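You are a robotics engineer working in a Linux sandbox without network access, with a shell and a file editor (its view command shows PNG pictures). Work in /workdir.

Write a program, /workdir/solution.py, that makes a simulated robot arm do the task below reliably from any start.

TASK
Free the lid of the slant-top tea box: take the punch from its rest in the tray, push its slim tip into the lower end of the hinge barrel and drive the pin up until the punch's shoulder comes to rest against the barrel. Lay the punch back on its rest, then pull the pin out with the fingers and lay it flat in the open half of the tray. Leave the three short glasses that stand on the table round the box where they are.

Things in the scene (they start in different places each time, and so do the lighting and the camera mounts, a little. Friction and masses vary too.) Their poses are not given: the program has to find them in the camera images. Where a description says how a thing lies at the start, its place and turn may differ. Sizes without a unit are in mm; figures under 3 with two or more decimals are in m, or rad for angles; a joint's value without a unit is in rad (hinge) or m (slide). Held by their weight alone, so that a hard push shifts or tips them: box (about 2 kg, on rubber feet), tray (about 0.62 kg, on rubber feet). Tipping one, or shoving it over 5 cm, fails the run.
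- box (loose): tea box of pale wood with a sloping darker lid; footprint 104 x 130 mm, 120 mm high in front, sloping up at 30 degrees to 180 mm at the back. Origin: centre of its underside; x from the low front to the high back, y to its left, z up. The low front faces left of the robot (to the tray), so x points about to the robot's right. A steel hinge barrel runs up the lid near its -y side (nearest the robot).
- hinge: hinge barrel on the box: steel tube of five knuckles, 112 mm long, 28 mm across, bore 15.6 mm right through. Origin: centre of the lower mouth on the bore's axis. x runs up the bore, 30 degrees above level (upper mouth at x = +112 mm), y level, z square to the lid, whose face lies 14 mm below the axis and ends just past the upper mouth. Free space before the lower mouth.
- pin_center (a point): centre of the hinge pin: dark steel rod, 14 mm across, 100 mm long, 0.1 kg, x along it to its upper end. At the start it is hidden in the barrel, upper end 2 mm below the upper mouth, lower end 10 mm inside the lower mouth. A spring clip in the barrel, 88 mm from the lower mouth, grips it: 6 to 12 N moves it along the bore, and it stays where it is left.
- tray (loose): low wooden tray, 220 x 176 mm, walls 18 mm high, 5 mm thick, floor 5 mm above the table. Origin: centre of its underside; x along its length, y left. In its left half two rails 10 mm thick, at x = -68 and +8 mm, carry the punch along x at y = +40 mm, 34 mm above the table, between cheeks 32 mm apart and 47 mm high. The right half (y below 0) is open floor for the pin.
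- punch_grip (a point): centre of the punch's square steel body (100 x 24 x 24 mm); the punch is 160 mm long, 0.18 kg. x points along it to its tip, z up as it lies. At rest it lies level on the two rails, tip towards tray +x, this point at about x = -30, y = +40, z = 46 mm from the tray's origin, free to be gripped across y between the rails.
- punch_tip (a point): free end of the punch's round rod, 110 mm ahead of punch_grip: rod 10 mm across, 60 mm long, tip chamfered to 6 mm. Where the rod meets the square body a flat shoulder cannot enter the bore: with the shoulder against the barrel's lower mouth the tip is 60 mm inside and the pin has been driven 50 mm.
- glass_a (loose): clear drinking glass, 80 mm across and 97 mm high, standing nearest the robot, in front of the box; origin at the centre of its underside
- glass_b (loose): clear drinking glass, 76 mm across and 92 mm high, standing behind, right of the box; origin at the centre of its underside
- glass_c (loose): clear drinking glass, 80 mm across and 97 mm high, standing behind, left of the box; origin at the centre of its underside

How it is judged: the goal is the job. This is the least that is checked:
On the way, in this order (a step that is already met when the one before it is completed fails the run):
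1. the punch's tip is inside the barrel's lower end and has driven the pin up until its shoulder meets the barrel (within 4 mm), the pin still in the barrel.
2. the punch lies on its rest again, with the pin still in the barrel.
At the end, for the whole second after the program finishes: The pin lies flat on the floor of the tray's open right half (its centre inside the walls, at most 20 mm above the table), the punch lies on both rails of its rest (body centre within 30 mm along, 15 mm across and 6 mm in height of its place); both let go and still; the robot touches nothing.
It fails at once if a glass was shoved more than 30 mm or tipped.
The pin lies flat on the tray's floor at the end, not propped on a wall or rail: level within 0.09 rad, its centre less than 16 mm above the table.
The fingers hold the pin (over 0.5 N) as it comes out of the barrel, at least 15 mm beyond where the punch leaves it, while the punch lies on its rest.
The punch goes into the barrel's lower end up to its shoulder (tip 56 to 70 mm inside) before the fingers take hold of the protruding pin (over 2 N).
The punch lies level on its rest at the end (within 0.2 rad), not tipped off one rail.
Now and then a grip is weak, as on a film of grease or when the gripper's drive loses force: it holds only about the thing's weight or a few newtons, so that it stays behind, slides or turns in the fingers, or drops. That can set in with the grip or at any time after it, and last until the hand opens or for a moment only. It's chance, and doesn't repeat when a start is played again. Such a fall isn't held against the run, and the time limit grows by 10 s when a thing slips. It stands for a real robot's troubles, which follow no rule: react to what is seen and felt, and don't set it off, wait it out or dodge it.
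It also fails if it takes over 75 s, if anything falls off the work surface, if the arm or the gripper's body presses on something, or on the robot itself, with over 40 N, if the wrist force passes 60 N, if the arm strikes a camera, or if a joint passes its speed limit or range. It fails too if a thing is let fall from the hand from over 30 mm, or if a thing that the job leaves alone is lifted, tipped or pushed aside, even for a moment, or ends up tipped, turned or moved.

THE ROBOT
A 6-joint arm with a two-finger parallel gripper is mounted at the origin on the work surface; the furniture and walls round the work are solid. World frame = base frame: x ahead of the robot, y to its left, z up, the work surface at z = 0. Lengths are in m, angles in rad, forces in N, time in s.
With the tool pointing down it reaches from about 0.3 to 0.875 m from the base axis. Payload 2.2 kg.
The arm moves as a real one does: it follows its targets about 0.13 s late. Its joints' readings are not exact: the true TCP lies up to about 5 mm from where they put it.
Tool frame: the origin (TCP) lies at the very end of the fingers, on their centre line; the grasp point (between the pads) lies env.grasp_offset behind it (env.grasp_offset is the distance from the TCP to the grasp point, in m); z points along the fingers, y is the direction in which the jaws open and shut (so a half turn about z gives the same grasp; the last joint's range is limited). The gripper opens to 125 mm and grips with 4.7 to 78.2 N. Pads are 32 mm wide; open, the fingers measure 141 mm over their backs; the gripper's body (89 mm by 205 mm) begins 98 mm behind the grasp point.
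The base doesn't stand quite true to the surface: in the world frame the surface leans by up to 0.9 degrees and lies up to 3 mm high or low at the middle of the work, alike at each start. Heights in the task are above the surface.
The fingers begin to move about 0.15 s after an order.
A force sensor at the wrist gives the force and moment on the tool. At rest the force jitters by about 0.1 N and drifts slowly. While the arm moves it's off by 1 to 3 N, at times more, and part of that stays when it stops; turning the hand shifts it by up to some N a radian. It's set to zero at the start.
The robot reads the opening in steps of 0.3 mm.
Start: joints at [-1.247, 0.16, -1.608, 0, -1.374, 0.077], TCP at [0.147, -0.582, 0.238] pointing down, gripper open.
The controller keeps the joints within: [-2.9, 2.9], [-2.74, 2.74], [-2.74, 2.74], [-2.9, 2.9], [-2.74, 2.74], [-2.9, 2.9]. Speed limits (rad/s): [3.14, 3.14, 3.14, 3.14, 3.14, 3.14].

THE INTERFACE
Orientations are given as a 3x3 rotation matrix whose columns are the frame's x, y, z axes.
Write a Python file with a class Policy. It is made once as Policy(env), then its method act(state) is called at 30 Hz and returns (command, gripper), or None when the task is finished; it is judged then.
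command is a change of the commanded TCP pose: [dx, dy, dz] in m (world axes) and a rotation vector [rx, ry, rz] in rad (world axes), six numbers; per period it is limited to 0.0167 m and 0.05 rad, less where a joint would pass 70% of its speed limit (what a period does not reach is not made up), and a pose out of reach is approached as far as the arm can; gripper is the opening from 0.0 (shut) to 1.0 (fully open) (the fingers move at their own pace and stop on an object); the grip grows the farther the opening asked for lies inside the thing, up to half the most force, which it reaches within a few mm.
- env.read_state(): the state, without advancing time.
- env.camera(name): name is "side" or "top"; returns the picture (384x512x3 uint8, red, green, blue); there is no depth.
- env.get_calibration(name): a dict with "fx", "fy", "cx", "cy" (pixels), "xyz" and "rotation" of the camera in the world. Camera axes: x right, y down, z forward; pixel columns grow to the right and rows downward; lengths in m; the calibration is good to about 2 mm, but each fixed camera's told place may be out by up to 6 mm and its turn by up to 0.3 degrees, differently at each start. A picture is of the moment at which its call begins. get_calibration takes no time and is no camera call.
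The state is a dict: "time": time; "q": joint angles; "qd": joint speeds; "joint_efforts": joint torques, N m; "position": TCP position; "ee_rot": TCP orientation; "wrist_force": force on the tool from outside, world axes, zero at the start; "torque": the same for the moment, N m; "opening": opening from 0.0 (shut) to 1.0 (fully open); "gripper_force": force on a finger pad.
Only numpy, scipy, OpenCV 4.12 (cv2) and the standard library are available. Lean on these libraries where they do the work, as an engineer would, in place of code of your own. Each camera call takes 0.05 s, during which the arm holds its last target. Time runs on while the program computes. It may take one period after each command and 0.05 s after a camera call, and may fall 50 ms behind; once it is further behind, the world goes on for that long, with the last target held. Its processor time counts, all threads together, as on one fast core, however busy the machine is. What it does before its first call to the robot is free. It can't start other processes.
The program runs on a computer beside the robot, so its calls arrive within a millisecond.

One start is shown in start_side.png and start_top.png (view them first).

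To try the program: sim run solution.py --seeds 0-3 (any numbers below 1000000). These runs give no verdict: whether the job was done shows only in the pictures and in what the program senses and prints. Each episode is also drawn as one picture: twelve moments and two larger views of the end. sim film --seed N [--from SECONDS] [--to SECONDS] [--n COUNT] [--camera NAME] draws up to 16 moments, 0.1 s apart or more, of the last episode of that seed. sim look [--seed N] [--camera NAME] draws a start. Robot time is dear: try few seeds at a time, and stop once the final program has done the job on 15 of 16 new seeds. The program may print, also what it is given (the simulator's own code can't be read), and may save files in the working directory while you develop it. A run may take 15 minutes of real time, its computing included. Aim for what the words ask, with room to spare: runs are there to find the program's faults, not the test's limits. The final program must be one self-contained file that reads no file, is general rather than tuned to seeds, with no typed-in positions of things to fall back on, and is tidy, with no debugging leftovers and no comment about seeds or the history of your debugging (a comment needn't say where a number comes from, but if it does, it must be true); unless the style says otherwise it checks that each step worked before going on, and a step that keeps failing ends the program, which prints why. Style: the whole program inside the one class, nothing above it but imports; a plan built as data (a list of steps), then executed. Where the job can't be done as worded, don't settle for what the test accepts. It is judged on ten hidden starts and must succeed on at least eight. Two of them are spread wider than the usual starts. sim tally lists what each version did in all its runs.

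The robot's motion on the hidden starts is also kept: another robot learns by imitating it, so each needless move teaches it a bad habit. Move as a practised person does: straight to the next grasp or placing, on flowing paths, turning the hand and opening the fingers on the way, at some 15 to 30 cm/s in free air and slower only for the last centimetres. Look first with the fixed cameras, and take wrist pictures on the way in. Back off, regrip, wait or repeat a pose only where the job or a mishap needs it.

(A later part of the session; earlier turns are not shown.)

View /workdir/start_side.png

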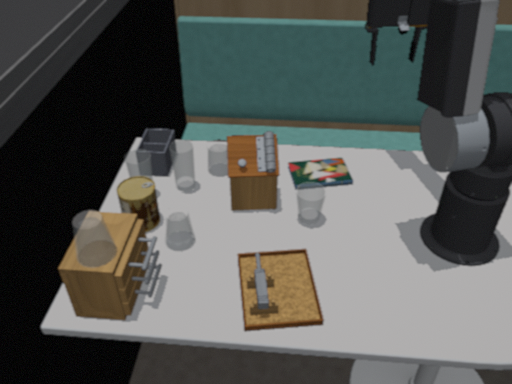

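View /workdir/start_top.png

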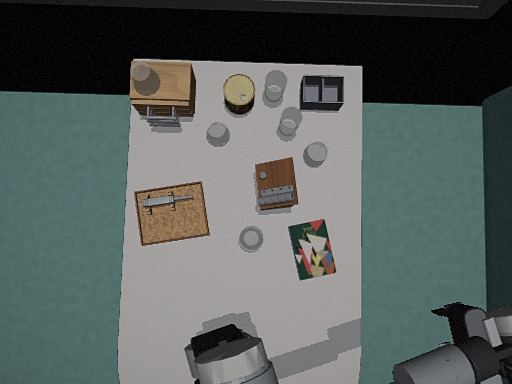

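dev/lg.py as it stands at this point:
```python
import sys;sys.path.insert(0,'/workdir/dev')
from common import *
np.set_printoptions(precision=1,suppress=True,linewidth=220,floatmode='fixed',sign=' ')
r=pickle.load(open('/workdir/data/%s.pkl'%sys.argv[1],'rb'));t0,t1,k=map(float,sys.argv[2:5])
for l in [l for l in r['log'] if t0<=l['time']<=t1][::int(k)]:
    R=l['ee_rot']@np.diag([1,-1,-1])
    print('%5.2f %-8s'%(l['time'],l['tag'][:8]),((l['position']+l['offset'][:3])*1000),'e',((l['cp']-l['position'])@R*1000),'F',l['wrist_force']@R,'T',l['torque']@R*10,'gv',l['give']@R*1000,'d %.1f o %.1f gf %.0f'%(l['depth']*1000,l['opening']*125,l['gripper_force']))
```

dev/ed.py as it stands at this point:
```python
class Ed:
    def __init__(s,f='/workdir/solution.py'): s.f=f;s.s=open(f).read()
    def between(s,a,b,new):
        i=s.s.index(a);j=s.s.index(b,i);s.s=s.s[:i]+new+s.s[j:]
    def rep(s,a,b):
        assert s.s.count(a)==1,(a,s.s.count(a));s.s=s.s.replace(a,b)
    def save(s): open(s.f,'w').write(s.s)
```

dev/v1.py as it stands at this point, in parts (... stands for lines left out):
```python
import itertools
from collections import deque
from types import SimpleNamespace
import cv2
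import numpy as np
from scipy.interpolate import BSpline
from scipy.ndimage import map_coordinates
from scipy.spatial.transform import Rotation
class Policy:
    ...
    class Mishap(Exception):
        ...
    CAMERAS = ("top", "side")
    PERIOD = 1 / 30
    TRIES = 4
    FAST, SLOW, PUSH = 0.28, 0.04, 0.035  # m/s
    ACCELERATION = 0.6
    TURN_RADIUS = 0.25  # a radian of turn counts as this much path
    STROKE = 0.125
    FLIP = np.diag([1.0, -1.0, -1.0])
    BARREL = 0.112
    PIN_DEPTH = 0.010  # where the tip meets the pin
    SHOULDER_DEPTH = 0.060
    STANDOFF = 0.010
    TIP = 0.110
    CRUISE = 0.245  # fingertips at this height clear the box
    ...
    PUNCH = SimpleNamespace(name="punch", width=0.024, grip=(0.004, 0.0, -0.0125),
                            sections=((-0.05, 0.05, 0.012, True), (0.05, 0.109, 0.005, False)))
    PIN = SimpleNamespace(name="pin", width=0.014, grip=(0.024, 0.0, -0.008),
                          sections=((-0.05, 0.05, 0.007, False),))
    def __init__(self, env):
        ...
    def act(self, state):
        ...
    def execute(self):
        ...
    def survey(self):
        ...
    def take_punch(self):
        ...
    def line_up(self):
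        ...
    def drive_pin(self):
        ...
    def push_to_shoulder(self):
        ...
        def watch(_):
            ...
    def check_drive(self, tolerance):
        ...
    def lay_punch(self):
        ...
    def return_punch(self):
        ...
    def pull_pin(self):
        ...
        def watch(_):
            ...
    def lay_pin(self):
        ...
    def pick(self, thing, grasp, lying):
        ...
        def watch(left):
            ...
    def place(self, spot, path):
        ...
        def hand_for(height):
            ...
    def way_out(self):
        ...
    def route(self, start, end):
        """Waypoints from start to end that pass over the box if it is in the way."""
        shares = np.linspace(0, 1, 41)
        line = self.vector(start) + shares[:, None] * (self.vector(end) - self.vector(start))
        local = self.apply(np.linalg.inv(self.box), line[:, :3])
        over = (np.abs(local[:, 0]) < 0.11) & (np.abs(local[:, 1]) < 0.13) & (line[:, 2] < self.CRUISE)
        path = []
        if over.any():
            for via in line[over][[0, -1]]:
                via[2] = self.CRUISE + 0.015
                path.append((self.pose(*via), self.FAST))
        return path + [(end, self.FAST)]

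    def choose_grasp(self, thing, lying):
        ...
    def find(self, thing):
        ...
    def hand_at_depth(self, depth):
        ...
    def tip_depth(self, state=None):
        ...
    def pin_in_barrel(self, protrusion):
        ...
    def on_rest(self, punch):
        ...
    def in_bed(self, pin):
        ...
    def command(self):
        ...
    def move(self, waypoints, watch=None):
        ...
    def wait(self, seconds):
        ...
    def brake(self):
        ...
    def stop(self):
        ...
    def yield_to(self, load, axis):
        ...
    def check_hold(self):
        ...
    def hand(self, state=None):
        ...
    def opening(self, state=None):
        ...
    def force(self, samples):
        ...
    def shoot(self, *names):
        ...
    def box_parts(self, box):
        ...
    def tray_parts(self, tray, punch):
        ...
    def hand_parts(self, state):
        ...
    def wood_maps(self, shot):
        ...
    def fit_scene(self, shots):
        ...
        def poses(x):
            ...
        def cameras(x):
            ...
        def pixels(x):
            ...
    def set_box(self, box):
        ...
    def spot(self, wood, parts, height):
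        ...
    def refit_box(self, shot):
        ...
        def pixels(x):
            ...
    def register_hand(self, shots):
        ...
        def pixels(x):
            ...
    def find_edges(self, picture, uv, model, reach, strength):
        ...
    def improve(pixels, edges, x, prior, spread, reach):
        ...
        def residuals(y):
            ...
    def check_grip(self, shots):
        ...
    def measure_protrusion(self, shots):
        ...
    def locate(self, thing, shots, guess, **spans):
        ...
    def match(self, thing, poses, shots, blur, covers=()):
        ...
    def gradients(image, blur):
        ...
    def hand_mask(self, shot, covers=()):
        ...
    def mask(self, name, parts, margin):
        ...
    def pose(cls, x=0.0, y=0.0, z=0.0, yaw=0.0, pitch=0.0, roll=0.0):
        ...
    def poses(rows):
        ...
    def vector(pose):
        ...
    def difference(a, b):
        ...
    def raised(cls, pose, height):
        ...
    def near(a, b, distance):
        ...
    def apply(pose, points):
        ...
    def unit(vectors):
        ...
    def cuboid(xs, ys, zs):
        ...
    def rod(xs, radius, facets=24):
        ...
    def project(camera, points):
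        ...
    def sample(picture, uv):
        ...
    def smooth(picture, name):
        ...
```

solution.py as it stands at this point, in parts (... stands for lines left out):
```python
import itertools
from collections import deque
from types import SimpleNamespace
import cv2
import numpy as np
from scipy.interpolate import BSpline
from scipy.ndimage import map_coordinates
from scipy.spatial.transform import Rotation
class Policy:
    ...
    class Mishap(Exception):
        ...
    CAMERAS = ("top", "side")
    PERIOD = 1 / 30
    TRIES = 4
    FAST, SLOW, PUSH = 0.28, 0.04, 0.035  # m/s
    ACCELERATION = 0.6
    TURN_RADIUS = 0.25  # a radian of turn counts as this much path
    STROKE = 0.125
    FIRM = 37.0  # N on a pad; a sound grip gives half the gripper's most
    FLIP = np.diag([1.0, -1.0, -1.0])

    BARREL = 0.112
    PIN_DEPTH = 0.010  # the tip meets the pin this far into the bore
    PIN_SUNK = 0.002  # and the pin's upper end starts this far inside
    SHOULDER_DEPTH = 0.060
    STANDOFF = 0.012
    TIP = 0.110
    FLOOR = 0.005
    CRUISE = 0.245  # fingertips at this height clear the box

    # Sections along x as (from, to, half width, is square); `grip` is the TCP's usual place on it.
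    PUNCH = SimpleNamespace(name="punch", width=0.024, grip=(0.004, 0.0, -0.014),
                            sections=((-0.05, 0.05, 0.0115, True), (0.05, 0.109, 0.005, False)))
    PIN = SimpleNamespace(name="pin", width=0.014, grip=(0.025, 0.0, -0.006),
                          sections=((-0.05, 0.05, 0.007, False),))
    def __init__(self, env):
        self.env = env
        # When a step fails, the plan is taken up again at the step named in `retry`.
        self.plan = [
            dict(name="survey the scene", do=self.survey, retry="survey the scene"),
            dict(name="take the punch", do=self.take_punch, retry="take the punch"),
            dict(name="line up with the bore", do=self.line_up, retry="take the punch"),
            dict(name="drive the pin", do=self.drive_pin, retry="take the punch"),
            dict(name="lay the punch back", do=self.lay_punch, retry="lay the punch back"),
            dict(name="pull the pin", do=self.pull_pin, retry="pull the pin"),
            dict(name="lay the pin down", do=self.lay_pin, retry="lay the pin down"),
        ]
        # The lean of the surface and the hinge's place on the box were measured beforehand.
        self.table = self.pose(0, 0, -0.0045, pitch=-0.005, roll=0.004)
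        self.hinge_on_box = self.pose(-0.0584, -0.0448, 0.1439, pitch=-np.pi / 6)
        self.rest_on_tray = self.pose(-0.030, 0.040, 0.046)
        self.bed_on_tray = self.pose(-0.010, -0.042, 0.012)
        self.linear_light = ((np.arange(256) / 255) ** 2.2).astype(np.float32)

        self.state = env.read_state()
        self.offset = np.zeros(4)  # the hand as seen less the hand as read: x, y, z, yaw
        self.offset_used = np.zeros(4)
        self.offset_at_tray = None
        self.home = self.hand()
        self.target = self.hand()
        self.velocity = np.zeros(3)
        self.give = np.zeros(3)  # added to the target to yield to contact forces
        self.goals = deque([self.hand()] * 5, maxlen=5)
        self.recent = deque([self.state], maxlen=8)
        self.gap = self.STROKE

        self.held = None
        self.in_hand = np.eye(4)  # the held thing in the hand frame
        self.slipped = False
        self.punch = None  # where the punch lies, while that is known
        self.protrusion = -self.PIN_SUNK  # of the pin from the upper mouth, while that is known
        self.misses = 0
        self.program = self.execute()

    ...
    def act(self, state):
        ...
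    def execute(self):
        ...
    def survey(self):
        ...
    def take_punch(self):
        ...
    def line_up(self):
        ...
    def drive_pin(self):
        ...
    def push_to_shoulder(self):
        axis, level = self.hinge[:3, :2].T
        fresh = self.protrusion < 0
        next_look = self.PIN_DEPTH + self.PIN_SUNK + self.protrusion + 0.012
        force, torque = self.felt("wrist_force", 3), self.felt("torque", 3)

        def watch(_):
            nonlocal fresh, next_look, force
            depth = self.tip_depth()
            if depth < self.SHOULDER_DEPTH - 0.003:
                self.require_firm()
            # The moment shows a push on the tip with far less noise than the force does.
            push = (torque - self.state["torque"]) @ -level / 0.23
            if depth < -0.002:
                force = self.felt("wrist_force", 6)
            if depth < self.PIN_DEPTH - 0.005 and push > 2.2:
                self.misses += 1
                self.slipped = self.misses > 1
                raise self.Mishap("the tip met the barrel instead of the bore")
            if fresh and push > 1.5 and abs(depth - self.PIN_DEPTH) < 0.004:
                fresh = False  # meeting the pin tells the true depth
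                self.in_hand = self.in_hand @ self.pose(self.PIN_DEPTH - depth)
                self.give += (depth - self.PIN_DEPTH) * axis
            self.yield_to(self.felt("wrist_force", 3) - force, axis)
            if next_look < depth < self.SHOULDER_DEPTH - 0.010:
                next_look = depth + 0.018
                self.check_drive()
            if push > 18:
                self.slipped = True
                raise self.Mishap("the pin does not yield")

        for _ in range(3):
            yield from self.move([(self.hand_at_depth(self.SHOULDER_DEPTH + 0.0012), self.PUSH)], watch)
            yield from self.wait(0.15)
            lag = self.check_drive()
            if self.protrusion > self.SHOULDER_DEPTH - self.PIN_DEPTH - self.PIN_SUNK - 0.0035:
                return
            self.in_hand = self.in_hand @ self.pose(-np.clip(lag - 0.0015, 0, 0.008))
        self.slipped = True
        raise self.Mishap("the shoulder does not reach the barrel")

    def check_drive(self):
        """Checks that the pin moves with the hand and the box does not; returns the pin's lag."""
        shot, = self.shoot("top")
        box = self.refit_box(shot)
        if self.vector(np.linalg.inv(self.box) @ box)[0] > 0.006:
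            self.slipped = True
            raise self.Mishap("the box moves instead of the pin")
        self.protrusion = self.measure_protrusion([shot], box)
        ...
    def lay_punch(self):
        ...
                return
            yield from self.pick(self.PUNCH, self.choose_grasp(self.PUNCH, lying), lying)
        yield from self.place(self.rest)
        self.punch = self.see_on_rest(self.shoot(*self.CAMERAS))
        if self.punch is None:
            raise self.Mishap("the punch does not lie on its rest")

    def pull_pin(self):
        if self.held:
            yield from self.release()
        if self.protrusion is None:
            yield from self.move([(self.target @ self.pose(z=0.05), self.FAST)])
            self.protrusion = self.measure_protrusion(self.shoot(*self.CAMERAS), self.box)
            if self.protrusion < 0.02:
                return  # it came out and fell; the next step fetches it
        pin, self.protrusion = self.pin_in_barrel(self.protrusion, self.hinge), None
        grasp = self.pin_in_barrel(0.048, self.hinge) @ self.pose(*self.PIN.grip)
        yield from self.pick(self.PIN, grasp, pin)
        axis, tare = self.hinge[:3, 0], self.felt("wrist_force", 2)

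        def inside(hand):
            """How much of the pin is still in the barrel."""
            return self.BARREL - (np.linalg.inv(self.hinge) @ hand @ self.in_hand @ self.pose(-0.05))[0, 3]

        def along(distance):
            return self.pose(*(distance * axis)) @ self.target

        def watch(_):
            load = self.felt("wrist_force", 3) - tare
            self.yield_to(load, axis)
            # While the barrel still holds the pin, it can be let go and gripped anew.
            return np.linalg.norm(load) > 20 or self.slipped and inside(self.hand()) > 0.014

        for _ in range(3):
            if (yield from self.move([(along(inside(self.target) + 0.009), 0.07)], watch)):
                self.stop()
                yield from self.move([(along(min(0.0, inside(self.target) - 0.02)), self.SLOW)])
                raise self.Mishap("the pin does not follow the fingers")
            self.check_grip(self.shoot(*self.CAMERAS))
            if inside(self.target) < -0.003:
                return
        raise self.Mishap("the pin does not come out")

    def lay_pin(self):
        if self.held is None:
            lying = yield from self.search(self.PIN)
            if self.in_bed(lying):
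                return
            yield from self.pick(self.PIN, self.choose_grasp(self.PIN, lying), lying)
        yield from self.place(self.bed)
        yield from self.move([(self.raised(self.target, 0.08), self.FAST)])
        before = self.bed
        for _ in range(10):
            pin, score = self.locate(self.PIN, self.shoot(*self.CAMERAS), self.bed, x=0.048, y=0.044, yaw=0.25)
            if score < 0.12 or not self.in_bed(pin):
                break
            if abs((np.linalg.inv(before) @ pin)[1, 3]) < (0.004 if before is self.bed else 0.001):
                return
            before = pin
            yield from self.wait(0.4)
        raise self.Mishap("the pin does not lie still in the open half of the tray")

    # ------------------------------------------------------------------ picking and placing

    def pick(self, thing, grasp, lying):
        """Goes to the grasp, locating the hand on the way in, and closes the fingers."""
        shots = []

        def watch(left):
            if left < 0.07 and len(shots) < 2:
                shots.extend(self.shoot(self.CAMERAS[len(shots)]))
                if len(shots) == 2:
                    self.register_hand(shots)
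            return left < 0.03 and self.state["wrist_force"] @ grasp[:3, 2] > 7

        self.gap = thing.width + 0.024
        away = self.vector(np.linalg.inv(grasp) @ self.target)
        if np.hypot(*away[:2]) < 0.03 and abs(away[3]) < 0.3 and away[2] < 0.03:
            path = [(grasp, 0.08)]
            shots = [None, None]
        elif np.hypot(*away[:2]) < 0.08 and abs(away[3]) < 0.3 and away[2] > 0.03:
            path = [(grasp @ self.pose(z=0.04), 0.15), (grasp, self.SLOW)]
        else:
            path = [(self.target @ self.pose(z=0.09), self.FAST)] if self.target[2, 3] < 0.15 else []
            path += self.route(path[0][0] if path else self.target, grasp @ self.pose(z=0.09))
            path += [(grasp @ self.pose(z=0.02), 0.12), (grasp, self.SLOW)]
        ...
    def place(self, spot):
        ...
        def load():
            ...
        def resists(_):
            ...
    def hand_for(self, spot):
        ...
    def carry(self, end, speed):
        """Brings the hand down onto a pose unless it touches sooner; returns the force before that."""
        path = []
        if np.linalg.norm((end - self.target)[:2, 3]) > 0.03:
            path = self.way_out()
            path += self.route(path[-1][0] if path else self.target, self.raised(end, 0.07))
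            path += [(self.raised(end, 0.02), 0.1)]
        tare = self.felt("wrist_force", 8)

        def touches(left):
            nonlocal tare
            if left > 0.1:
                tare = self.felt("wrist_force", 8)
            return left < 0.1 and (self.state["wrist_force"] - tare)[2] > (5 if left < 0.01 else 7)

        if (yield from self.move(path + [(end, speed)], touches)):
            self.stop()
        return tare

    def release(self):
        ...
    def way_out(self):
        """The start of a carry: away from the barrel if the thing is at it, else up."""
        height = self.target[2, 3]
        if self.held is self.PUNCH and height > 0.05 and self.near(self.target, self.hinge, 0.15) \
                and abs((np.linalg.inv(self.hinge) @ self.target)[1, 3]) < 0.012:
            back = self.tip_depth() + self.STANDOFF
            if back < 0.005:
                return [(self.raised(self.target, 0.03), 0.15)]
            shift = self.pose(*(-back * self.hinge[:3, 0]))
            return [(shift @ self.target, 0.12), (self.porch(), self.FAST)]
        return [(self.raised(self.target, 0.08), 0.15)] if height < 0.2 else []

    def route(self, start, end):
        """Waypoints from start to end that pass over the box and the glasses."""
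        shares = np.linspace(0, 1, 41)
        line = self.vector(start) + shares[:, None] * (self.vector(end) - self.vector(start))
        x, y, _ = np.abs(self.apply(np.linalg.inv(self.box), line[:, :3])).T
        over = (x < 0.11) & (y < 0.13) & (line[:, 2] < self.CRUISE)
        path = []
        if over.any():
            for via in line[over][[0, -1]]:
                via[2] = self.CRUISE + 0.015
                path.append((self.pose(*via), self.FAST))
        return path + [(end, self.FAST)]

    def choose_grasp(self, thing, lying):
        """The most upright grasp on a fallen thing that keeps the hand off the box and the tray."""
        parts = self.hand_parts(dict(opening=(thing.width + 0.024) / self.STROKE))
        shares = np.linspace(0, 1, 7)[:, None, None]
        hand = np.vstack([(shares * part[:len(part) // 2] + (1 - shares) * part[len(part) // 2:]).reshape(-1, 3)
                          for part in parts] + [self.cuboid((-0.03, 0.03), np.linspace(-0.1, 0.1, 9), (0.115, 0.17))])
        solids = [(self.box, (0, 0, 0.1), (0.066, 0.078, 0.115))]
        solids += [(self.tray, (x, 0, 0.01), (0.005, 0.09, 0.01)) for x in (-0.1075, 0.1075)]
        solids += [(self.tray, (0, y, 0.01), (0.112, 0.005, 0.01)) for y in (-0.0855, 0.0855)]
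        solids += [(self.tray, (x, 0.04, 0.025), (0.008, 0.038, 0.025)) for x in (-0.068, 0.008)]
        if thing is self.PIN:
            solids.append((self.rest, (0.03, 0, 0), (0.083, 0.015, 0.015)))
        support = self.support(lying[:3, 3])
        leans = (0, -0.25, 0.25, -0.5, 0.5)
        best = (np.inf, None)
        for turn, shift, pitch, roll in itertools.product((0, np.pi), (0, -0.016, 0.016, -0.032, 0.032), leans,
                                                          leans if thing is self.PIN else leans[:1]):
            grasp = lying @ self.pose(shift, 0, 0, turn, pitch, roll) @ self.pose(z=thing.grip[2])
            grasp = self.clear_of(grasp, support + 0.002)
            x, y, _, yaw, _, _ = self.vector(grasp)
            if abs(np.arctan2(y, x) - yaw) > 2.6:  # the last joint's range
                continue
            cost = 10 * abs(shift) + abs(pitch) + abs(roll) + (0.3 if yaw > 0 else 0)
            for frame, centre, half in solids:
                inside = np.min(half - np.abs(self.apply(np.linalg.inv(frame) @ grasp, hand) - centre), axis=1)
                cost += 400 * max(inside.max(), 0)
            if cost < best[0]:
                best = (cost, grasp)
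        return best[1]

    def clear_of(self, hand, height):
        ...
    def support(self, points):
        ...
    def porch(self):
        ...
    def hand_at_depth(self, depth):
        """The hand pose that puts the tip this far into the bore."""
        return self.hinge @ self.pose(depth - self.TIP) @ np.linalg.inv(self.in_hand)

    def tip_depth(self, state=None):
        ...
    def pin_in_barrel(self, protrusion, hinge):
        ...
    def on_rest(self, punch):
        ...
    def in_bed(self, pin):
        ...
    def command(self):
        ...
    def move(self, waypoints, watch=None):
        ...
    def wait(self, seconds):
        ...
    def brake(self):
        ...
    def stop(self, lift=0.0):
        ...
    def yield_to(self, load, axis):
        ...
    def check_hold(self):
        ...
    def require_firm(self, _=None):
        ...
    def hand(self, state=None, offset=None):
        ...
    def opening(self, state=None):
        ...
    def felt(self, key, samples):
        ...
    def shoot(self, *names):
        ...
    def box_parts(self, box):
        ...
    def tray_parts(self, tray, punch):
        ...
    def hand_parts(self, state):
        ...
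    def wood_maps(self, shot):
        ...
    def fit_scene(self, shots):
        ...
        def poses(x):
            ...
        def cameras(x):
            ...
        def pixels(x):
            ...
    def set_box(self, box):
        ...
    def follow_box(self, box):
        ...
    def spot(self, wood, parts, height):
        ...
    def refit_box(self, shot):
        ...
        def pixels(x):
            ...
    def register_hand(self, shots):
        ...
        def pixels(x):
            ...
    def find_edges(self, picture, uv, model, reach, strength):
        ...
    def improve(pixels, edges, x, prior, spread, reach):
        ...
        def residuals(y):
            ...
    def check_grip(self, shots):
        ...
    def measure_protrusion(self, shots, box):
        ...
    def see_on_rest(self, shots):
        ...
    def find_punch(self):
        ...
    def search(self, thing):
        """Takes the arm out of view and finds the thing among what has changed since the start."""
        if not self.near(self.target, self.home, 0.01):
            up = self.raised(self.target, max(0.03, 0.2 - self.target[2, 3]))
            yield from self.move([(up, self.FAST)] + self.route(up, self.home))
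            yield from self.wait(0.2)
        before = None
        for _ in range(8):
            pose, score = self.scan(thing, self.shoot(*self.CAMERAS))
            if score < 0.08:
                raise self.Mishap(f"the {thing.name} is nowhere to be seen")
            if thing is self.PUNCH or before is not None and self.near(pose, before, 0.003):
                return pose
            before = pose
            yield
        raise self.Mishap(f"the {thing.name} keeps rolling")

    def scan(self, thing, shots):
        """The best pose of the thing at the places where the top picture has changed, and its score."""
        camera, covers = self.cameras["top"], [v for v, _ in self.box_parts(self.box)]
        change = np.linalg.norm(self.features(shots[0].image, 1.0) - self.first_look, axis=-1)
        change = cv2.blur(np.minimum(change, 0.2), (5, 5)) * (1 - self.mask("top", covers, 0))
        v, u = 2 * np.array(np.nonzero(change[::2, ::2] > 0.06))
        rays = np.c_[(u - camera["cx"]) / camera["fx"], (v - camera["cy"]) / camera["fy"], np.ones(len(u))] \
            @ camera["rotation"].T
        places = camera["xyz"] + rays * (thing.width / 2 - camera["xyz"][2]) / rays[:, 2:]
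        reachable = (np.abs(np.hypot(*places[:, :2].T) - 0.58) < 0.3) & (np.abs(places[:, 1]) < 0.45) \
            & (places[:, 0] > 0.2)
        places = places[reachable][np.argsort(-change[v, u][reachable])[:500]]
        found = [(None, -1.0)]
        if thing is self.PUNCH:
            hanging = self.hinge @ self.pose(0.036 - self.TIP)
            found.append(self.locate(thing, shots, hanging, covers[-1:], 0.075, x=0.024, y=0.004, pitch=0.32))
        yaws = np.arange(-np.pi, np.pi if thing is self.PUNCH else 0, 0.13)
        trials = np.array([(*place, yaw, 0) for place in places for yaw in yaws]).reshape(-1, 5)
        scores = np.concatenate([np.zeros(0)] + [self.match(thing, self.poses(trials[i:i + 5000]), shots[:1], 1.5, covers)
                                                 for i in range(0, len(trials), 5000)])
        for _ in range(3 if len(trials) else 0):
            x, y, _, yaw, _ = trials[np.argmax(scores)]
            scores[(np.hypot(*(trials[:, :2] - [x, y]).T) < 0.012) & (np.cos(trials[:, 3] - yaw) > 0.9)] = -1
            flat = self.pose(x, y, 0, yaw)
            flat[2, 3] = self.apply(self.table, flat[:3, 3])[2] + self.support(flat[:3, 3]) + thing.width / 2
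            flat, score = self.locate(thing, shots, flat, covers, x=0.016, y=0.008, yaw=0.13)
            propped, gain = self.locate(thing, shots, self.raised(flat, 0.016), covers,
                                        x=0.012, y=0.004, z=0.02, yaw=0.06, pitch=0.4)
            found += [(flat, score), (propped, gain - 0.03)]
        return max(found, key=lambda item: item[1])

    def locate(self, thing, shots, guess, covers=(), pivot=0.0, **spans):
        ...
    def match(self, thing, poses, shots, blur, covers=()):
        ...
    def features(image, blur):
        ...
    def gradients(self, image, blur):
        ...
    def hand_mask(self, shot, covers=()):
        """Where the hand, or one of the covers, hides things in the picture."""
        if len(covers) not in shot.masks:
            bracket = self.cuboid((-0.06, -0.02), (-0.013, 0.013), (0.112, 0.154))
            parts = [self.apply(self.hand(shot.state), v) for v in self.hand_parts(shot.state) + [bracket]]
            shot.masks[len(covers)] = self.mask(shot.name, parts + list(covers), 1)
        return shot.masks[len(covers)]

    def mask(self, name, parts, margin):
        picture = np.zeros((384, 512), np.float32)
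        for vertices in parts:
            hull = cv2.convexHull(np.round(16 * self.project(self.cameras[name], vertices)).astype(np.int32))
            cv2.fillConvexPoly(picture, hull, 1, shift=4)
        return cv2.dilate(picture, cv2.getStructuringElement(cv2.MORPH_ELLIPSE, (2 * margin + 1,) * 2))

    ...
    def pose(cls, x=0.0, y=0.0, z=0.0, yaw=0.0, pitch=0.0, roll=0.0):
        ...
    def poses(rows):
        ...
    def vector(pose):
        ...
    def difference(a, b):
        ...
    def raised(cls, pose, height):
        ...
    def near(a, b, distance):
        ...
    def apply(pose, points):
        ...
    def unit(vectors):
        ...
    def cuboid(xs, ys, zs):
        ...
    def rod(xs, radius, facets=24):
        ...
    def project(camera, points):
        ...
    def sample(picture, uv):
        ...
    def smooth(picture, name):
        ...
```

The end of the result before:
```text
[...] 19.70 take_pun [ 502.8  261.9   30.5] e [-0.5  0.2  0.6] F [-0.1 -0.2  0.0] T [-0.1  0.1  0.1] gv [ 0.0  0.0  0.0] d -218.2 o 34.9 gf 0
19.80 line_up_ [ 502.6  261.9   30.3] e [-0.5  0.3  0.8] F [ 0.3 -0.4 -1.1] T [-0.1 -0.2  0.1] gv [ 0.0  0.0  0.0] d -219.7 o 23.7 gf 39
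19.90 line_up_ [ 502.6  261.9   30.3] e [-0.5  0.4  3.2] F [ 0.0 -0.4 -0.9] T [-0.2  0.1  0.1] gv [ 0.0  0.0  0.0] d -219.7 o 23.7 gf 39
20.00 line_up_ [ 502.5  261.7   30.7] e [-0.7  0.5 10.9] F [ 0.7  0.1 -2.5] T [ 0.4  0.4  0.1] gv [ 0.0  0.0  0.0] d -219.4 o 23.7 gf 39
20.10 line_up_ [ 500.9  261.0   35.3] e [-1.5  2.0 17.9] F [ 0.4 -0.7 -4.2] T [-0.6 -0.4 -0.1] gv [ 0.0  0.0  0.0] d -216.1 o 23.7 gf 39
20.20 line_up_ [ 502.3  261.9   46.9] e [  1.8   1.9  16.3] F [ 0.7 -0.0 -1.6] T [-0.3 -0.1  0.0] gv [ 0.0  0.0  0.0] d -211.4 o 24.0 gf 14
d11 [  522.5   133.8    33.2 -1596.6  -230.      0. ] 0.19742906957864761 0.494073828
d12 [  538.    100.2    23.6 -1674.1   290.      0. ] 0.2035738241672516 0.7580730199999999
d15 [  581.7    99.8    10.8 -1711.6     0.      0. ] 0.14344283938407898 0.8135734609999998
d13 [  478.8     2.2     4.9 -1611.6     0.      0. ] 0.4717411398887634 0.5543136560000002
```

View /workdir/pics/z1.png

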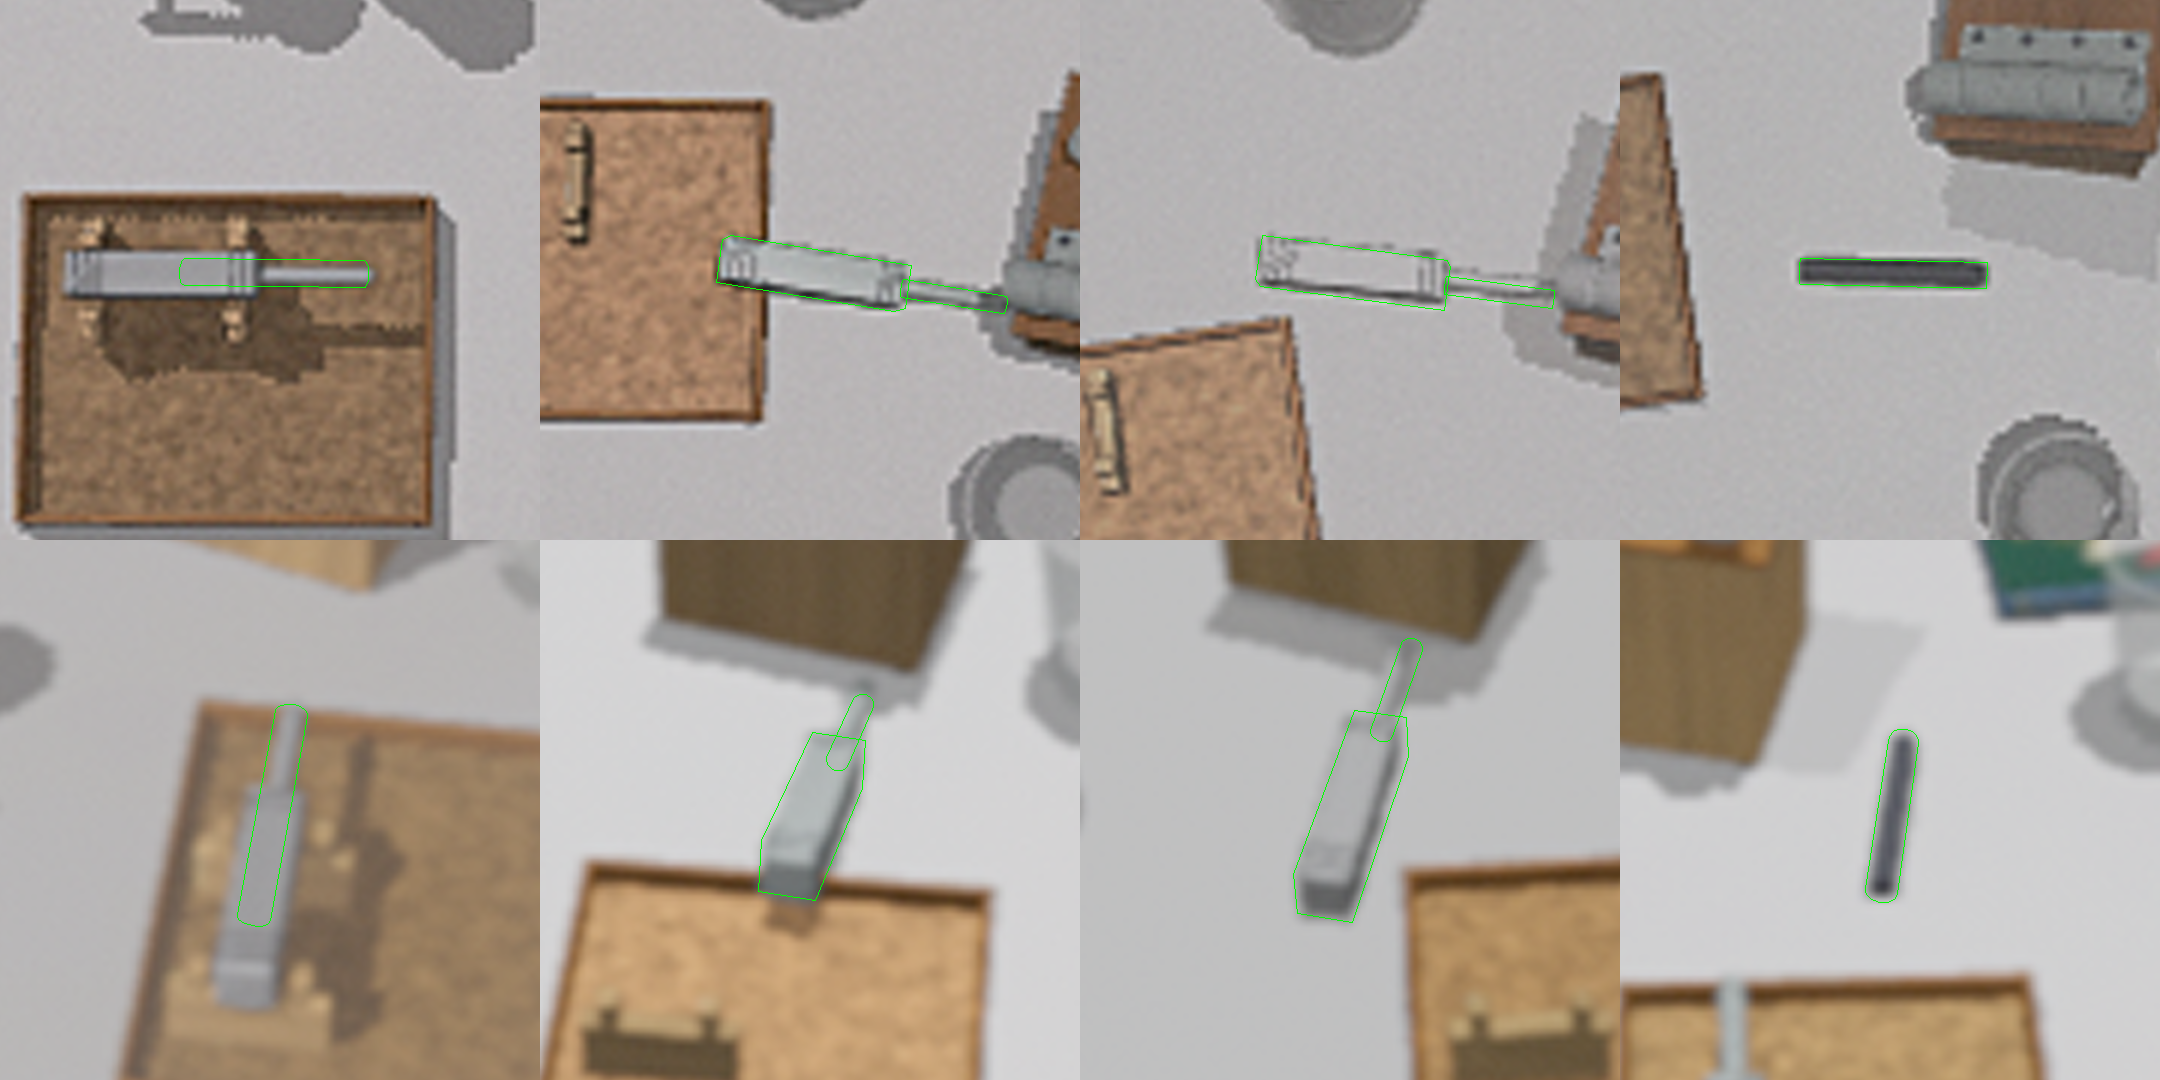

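```bash
cd /workdir; python3 dev/lg.py d10 20.1 20.4 1 | cut -c1-170;  python3 dev/lg.py d10 47.3 48.7 2 | cut -c1-170; python3 dev/lg.py d14 18.4 19.2 2 | cut -c1-170; python3 dev/lg.py d14 21 22 2 | cut -c1-170
python3 - <<'E'
import sys;sys.path.insert(0,'dev')
from ed import Ed
e=Ed();rep,between=e.rep,e.between
rep("STANDOFF = 0.012","STANDOFF = 0.009")
rep('''retry="lay the pin down"),
''','''retry="lay the pin down"),
            dict(name="check the result", do=self.check_result, retry="lay the punch back"),
''')
rep("        self.misses = 0\n","        self.pin_out = False\n        self.misses = 0\n")
rep('''        """The hand pose that puts the tip this far into the bore."""
        return self.hinge @ self.pose(depth - self.TIP) @''','''        """The hand pose that puts the tip this far in, a little high for the shoulder to clear the lid."""
        return self.hinge @ self.pose(depth - self.TIP, 0, 0.0006) @''')
rep('''            nonlocal fresh, next_look, force
''','''            nonlocal fresh, next_look, force, drag
''')
rep('''        force, torque = self.felt("wrist_force", 3), self.felt("torque", 3)
''','''        force, torque, drag = self.felt("wrist_force", 3), self.felt("torque", 3), 0.0
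''')
between('''                raise self.Mishap("the pin does not yield")''','''        self.slipped = True
        raise self.Mishap("the shoulder does not''','''                raise self.Mishap("the pin does not yield")
            if depth < self.SHOULDER_DEPTH - 0.010:
                drag += 0.15 * (push - drag)
                return False
            return drag > 2 and push > drag + 1.6 and depth < self.SHOULDER_DEPTH - 0.003

        for _ in range(3):
            snagged = yield from self.move([(self.hand_at_depth(self.SHOULDER_DEPTH + 0.001), self.PUSH)], watch)
            if snagged:
                self.stop()
            yield from self.wait(0.15)
            lag = self.check_drive()
            if self.protrusion > self.SHOULDER_DEPTH - self.PIN_DEPTH - self.PIN_SUNK - 0.0035:
                return
            if snagged:  # the shoulder is too low and has met the lid's edge
                self.in_hand = self.in_hand @ self.pose(z=-0.0018)
                yield from self.move([(self.hand_at_depth(self.SHOULDER_DEPTH - 0.0095), self.SLOW)])
            else:
                self.in_hand = self.in_hand @ self.pose(-np.clip(lag - 0.0015, 0, 0.008))
''')
rep('''    def pull_pin(self):
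''','''    def pull_pin(self):
        if self.pin_out:
            return
''')
rep('''            if self.protrusion < 0.02:
                return  # it came out and fell; the next step fetches it
''','''            if self.protrusion < 0.02:  # it came out and fell; the next step fetches it
                self.pin_out = True
                return
''')
rep('''            if inside(self.target) < -0.003:
''','''            if inside(self.target) < -0.003:
                self.pin_out = True
''')
between('''        before = self.bed
''','''    # ------------------------------------------------------------------ picking''','''
    def check_result(self):
        shots = self.shoot(*self.CAMERAS)
        self.punch = self.see_on_rest(shots)
        if self.punch is None:
            raise self.Mishap("the punch does not lie on its rest")
        covers = [v for v, _ in self.tray_parts(self.tray, self.punch)[1:]]
        before = self.bed
        for _ in range(10):
            pin, score = self.locate(self.PIN, shots, self.bed, covers, x=0.048, y=0.044, yaw=0.25)
            if score < 0.15 or not self.in_bed(pin):
                break
            if abs((np.linalg.inv(before) @ pin)[1, 3]) < (0.004 if before is self.bed else 0.0012):
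                return
            before = pin
            yield from self.wait(0.4)
            shots = self.shoot(*self.CAMERAS)
        raise self.Mishap("the pin does not lie still in the open half of the tray")

''')
rep('''        change = np.linalg.norm(self.features''','''        if thing is self.PIN:
            covers += [v for v, _ in self.tray_parts(self.tray, self.punch)[1:]]
        change = np.linalg.norm(self.features''')
rep("if score < 0.08:","if score < 0.1:")
between("        if len(covers) not in shot.masks:","    def mask(self",'''        key = tuple(v.tobytes() for v in covers)
        if key not in shot.masks:
            bracket = self.cuboid((-0.06, -0.02), (-0.013, 0.013), (0.112, 0.154))
            parts = [self.apply(self.hand(shot.state), v) for v in self.hand_parts(shot.state) + [bracket]]
            shot.masks[key] = self.mask(shot.name, parts + list(covers), 1)
        return shot.masks[key]

''')
# keep above the glasses when fetching from the table
rep('''            path += self.route(path[0][0] if path else self.target, grasp @ self.pose(z=0.09))
''','''            among_glasses = grasp[2, 3] < 0.1 and not self.support(grasp[:3, 3])
            above = grasp @ self.pose(z=0.2 if among_glasses else 0.09)
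            path += self.route(path[0][0] if path else self.target, above)
''')
rep('''            path = self.way_out()
            path += self.route(path[-1][0] if path else self.target, self.raised(end, 0.07))
''','''            path = self.way_out()
            start = path[-1][0] if path else self.target
            path += self.route(start, self.raised(end, 0.12 if start[2, 3] > 0.18 else 0.07))
''')
rep('''        return [(self.raised(self.target, 0.08), 0.15)] if height < 0.2 else []
''','''        if height > 0.2:
            return []
        low = self.support(self.target[:3, 3]) or height > 0.05  # not down among the glasses
        return [(self.raised(self.target, 0.08 if low else 0.22), 0.2)]
''')
rep("pass over the box and the glasses.","pass over the box if it is in the way.")
e.save()
E
```

```text
20.10 line_up_ [ 500.9  261.0   35.3] e [-1.5  2.0 17.9] F [ 0.4 -0.7 -4.2] T [-0.6 -0.4 -0.1] gv [ 0.0  0.0  0.0] d -216.1 o 23.7 gf 39
20.13 line_up_ [ 501.1  261.1   38.5] e [-1.3  1.9 18.3] F [ 0.2 -0.5 -3.8] T [-0.7 -0.2  0.1] gv [ 0.0  0.0  0.0] d -214.6 o 23.7 gf 39
20.17 line_up_ [ 501.6  261.4   42.5] e [-0.3  1.8 17.7] F [ 0.2 -0.6 -3.8] T [-0.4 -0.3  0.0] gv [ 0.0  0.0  0.0] d -213.0 o 24.0 gf 17
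20.20 line_up_ [ 502.3  261.9   46.9] e [  1.8   1.9  16.3] F [ 0.7 -0.0 -1.6] T [-0.3 -0.1  0.0] gv [ 0.0  0.0  0.0] d -211.4 o 24.0 gf 14
20.23 line_up_ [ 503.1  262.4   51.3] e [  4.8   2.4  14.5] F [-0.2 -0.5 -1.2] T [ 0.3  0.4 -0.0] gv [ 0.0  0.0  0.0] d -209.8 o 23.7 gf 39
20.27 line_up_ [ 503.6  262.7   55.5] e [  8.3   3.4  12.7] F [-1.1  0.4 -1.7] T [-0.1  0.6 -0.1] gv [ 0.0  0.0  0.0] d -208.2 o 23.7 gf 39
20.30 line_up_ [ 504.1  262.6   59.4] e [ 12.0   4.9  11.1] F [-1.1 -0.3 -1.7] T [-0.3  1.1  0.1] gv [ 0.0  0.0  0.0] d -206.1 o 23.7 gf 39
20.33 line_up_ [ 504.7  261.5   62.8] e [ 15.1   6.3   9.5] F [-1.1 -0.1 -1.6] T [-0.9  1.5  0.1] gv [ 0.0  0.0  0.0] d -203.5 o 23.7 gf 39
20.37 line_up_ [ 505.6  259.4   65.7] e [ 17.5   7.5   8.1] F [-0.6  0.1 -1.9] T [-0.7  1.4  0.1] gv [ 0.0  0.0  0.0] d -200.2 o 23.7 gf 39
20.40 line_up_ [ 506.9  256.4   68.2] e [ 19.1   8.4   6.8] F [-0.9 -0.4 -1.4] T [-0.9  1.2  0.0] gv [ 0.0  0.0  0.0] d -196.3 o 23.7 gf 39
47.30 lay_pin_ [ 419.3  226.2   21.3] e [ -0.1  -0.2 -10.4] F [-0.1 -1.2 -1.5] T [-0.3 -0.2  0.2] gv [ 0.0  0.0  0.0] d -200.9 o 13.4 gf 39
47.37 lay_pin_ [ 419.6  226.4   16.3] e [ 0.1 -0.5 -8.1] F [-0.2 -0.1 -1.0] T [-0.2 -0.0 -0.1] gv [ 0.0  0.0  0.0] d -203.6 o 13.4 gf 39
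47.43 lay_pin_ [ 419.8  226.5   12.5] e [ 0.2 -0.7 -6.2] F [ 0.2  0.0 -1.0] T [-0.2 -0.1  0.1] gv [ 0.0  0.0  0.0] d -205.7 o 13.4 gf 39
47.50 lay_pin_ [ 420.0  226.4    9.4] e [ 0.2 -0.8 -4.6] F [ 0.5  0.3 -0.2] T [-0.3 -0.2 -0.0] gv [ 0.0  0.0  0.0] d -207.1 o 13.4 gf 39
47.57 lay_pin_ [ 420.0  226.3    7.1] e [ 0.1 -0.9 -2.8] F [-0.1  0.4 -1.1] T [-0.2 -0.1 -0.0] gv [ 0.0  0.0  0.0] d -208.3 o 13.4 gf 39
47.63 lay_pin_ [ 419.9  226.2    5.3] e [-0.0 -0.8 -1.0] F [-0.3  0.2 -1.2] T [-0.2  0.0  0.1] gv [ 0.0  0.0  0.0] d -209.0 o 13.4 gf 39
47.70 lay_pin_ [ 419.7  226.1    4.4] e [-0.2 -0.6 -0.1] F [ 0.4 -0.3 -0.9] T [-0.5 -0.1  0.1] gv [ 0.0  0.0  0.0] d -209.3 o 13.4 gf 39
47.77 lay_pin_ [ 419.7  226.1    4.1] e [-0.1 -0.6  0.2] F [ 0.3 -0.3 -0.8] T [-0.5 -0.2  0.2] gv [ 0.0  0.0  0.0] d -209.5 o 13.4 gf 39
47.83 lay_pin_ [ 419.8  226.2    4.1] e [-0.0 -0.7  0.2] F [ 0.2 -0.2 -0.4] T [-0.2 -0.0 -0.0] gv [ 0.0  0.0  0.0] d -209.6 o 13.4 gf 39
47.90 lay_pin_ [ 419.8  226.2    4.1] e [-0.0 -0.6  0.2] F [ 0.5 -0.2  0.0] T [-0.3  0.0  0.2] gv [ 0.0  0.0  0.0] d -209.6 o 14.3 gf 0
47.97 lay_pin_ [ 419.9  226.3    4.2] e [ 0.1 -0.8  0.1] F [ 0.3 -0.0  0.5] T [-0.1  0.2  0.0] gv [ 0.0  0.0  0.0] d -209.7 o 24.6 gf 0
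48.03 lay_pin_ [ 419.9  226.3    4.2] e [ 0.0 -0.7  0.2] F [ 0.2 -0.5  0.3] T [-0.3  0.1  0.1] gv [ 0.0  0.0  0.0] d -209.7 o 28.7 gf 0
48.10 lay_pin_ [ 419.8  226.3    4.1] e [-0.0 -0.6  1.4] F [ 0.3 -0.2 -0.0] T [-0.2 -0.0  0.1] gv [ 0.0  0.0  0.0] d -209.6 o 29.6 gf 0
48.17 lay_pin_ [ 419.9  226.4    4.2] e [ 0.1 -0.7  4.6] F [ 0.3 -0.2  0.1] T [-0.0  0.1  0.0] gv [ 0.0  0.0  0.0] d -209.7 o 29.9 gf 0
48.23 lay_pin_ [ 419.0  225.8    4.4] e [-0.6  0.1 10.4] F [-0.0  0.5 -0.6] T [ 0.1  0.3  0.1] gv [ 0.0  0.0  0.0] d -208.9 o 29.9 gf 0
48.30 lay_pin_ [ 417.2  224.7    6.3] e [-1.7  1.9 17.2] F [ 0.6 -0.4 -1.3] T [-0.5 -0.2  0.2] gv [ 0.0  0.0  0.0] d -206.6 o 29.9 gf 0
48.37 lay_pin_ [ 416.3  224.1   11.3] e [-2.4  2.7 23.5] F [ 0.6 -0.5 -1.4] T [-0.3 -0.0  0.1] gv [ 0.0  0.0  0.0] d -203.4 o 29.9 gf 0
48.43 lay_pin_ [ 416.3  224.1   19.6] e [-2.3  2.7 28.4] F [-0.5 -0.8 -1.1] T [-0.3 -0.1  0.1] gv [ 0.0  0.0  0.0] d -199.4 o 29.9 gf 0
48.50 lay_pin_ [ 417.3  224.8   31.0] e [-1.7  1.8 29.3] F [ 0.1  0.3 -0.1] T [-0.1  0.1 -0.0] gv [ 0.0  0.0  0.0] d -194.5 o 29.9 gf 0
48.57 lay_pin_ [ 418.1  225.4   43.9] e [-1.1  1.0 26.3] F [-0.2 -0.1  1.2] T [-0.0  0.1  0.2] gv [ 0.0  0.0  0.0] d -188.8 o 29.9 gf 0
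48.63 lay_pin_ [ 418.8  225.8   56.5] e [-0.6  0.4 20.9] F [ 0.5  0.2  1.4] T [-0.1  0.0  0.0] gv [ 0.0  0.0  0.0] d -183.1 o 29.9 gf 0
48.70 lay_pin_ [ 419.4  226.2   67.3] e [-0.1 -0.1 14.6] F [ 0.8  0.6  0.6] T [-0.1  0.1  0.1] gv [ 0.0  0.0  0.0] d -178.2 o 29.9 gf 0
18.42 lay_pin_ [ 578.8 -239.7  241.3] e [-2.5  0.1 13.8] F [-0.6 -1.0 -2.5] T [-0.2  9.5  0.1] gv [ 0.0  0.0  0.0] d 281.5 o 13.4 gf 39
18.48 lay_pin_ [ 578.9 -237.1  247.2] e [-9.1 -1.2 13.4] F [ 0.2  0.4 -1.5] T [ 0.1  8.1  0.1] gv [ 0.0  0.0  0.0] d 282.2 o 13.4 gf 39
18.55 lay_pin_ [ 577.9 -232.4  251.8] e [-15.8  -2.3  14.0] F [-0.2  0.4 -1.4] T [ 0.3  7.6 -0.1] gv [ 0.0  0.0  0.0] d 280.4 o 13.4 gf 39
18.62 lay_pin_ [ 575.3 -225.0  254.3] e [-21.3  -2.8  15.6] F [-0.1 -0.3 -1.5] T [-0.0  7.9  0.1] gv [ 0.0  0.0  0.0] d 274.9 o 13.4 gf 39
18.68 lay_pin_ [ 571.9 -215.0  255.8] e [-26.3  -3.3  17.4] F [ 0.6  0.1 -0.9] T [-0.1  7.9 -0.0] gv [ 0.0  0.0  0.0] d 266.6 o 13.7 gf 17
18.75 lay_pin_ [ 568.1 -202.5  257.2] e [-30.7  -4.1  18.4] F [ 0.6  0.5 -1.2] T [-0.1  7.6  0.2] gv [ 0.0  0.0  0.0] d 256.1 o 13.7 gf 3
18.82 lay_pin_ [ 563.8 -188.0  258.5] e [-33.5  -5.1  18.1] F [-0.3 -0.2 -0.6] T [-0.0  7.6  0.1] gv [ 0.0  0.0  0.0] d 243.6 o 13.7 gf 3
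18.88 lay_pin_ [ 559.1 -171.9  259.5] e [-35.0  -6.0  17.0] F [-0.5  0.1 -2.3] T [ 0.1  7.6  0.0] gv [ 0.0  0.0  0.0] d 229.5 o 13.7 gf 2
18.95 lay_pin_ [ 554.1 -155.2  260.1] e [-35.9  -6.7  15.2] F [-0.2  0.3 -2.5] T [ 0.1  7.3  0.0] gv [ 0.0  0.0  0.0] d 214.6 o 13.7 gf 2
19.02 lay_pin_ [ 549.0 -138.3  260.3] e [-36.8  -7.4  12.4] F [-0.1 -0.8 -0.8] T [-0.0  7.1  0.1] gv [ 0.0  0.0  0.0] d 199.3 o 13.7 gf 2
19.08 lay_pin_ [ 543.9 -121.4  259.9] e [-37.8  -8.1   9.0] F [-0.1 -0.3 -2.4] T [ 0.1  6.7  0.2] gv [ 0.0  0.0  0.0] d 183.7 o 13.4 gf 39
19.15 lay_pin_ [ 539.0 -104.5  258.6] e [-38.5  -8.9   5.4] F [-0.1 -1.9 -0.5] T [-0.4  6.5  0.0] gv [ 0.0  0.0  0.0] d 167.6 o 13.4 gf 39
21.02 lay_pin_ [ 438.6  212.4   19.8] e [ 0.3 -0.2 -9.7] F [-0.2 -0.2 -2.1] T [-0.1 -0.4  0.1] gv [ 0.0  0.0  0.0] d -251.3 o 13.4 gf 39
21.08 lay_pin_ [ 438.8  212.6   15.2] e [ 0.4 -0.3 -7.5] F [-0.2  0.1 -1.6] T [-0.1 -0.2 -0.1] gv [ 0.0  0.0  0.0] d -253.7 o 13.4 gf 39
21.15 lay_pin_ [ 438.9  212.6   11.5] e [ 0.5 -0.4 -5.7] F [-0.1 -0.3 -1.8] T [-0.3 -0.2  0.0] gv [ 0.0  0.0  0.0] d -255.6 o 13.4 gf 39
21.22 lay_pin_ [ 438.9  212.7    8.7] e [ 0.6 -0.4 -4.0] F [-0.4 -0.6 -1.5] T [-0.3 -0.3 -0.1] gv [ 0.0  0.0  0.0] d -257.0 o 13.4 gf 39
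21.28 lay_pin_ [ 438.9  212.5    6.6] e [ 0.4 -0.4 -2.2] F [ 0.0 -0.4 -1.6] T [-0.2 -0.4 -0.1] gv [ 0.0  0.0  0.0] d -258.0 o 13.4 gf 39
21.35 lay_pin_ [ 438.8  212.3    5.0] e [ 0.1 -0.3 -0.6] F [-0.0  0.0 -1.5] T [-0.2 -0.3 -0.0] gv [ 0.0  0.0  0.0] d -258.6 o 13.4 gf 39
21.42 lay_pin_ [ 438.7  212.2    4.3] e [-0.0 -0.2  0.1] F [-0.3 -0.3  1.0] T [-0.8  0.4  0.1] gv [ 0.0  0.0  0.0] d -258.8 o 13.4 gf 41
21.48 lay_pin_ [ 438.8  212.2    4.3] e [ 0.0 -0.3  0.1] F [ 0.0 -0.9  0.7] T [-1.2  0.1  0.2] gv [ 0.0  0.0  0.0] d -258.8 o 13.4 gf 40
21.55 lay_pin_ [ 438.8  212.2    4.3] e [ 0.0 -0.4  0.1] F [-0.2 -0.7  0.7] T [-1.6 -0.3 -0.0] gv [ 0.0  0.0  0.0] d -258.9 o 13.4 gf 40
21.62 lay_pin_ [ 438.6  212.3    4.3] e [ 0.1 -0.1  0.1] F [-0.4 -1.5  2.5] T [-5.0 -0.4 -0.3] gv [ 0.0  0.0  0.0] d -259.0 o 19.3 gf 1
21.68 lay_pin_ [ 437.3  212.4    4.3] e [ 0.0  1.1  0.1] F [-0.6 -7.1  8.5] T [-17.2   1.1  -0.2] gv [ 0.0  0.0  0.0] d -259.3 o 27.1 gf 4
21.75 lay_pin_ [ 436.4  212.6    4.3] e [ 0.0  2.1  0.5] F [-1.4 -9.2 12.0] T [-22.8   1.7  -0.0] gv [ 0.0  0.0  0.0] d -259.7 o 29.3 gf 6
21.82 lay_pin_ [ 436.2  212.6    4.3] e [ 0.0  2.3  2.6] F [-1.3 -9.7 12.3] T [-23.5   2.0   0.1] gv [ 0.0  0.0  0.0] d -259.7 o 29.6 gf 6
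21.88 lay_pin_ [ 436.1  212.6    4.3] e [ 0.0  2.4  7.2] F [-1.7 -9.4 10.7] T [-22.4   3.9   0.1] gv [ 0.0  0.0  0.0] d -259.7 o 29.9 gf 5
21.95 lay_pin_ [ 438.3  212.0    4.9] e [-0.3  0.2 14.0] F [-0.3  1.4 -1.7] T [ 1.4  0.2 -0.1] gv [ 0.0  0.0  0.0] d -258.5 o 29.9 gf 0
```

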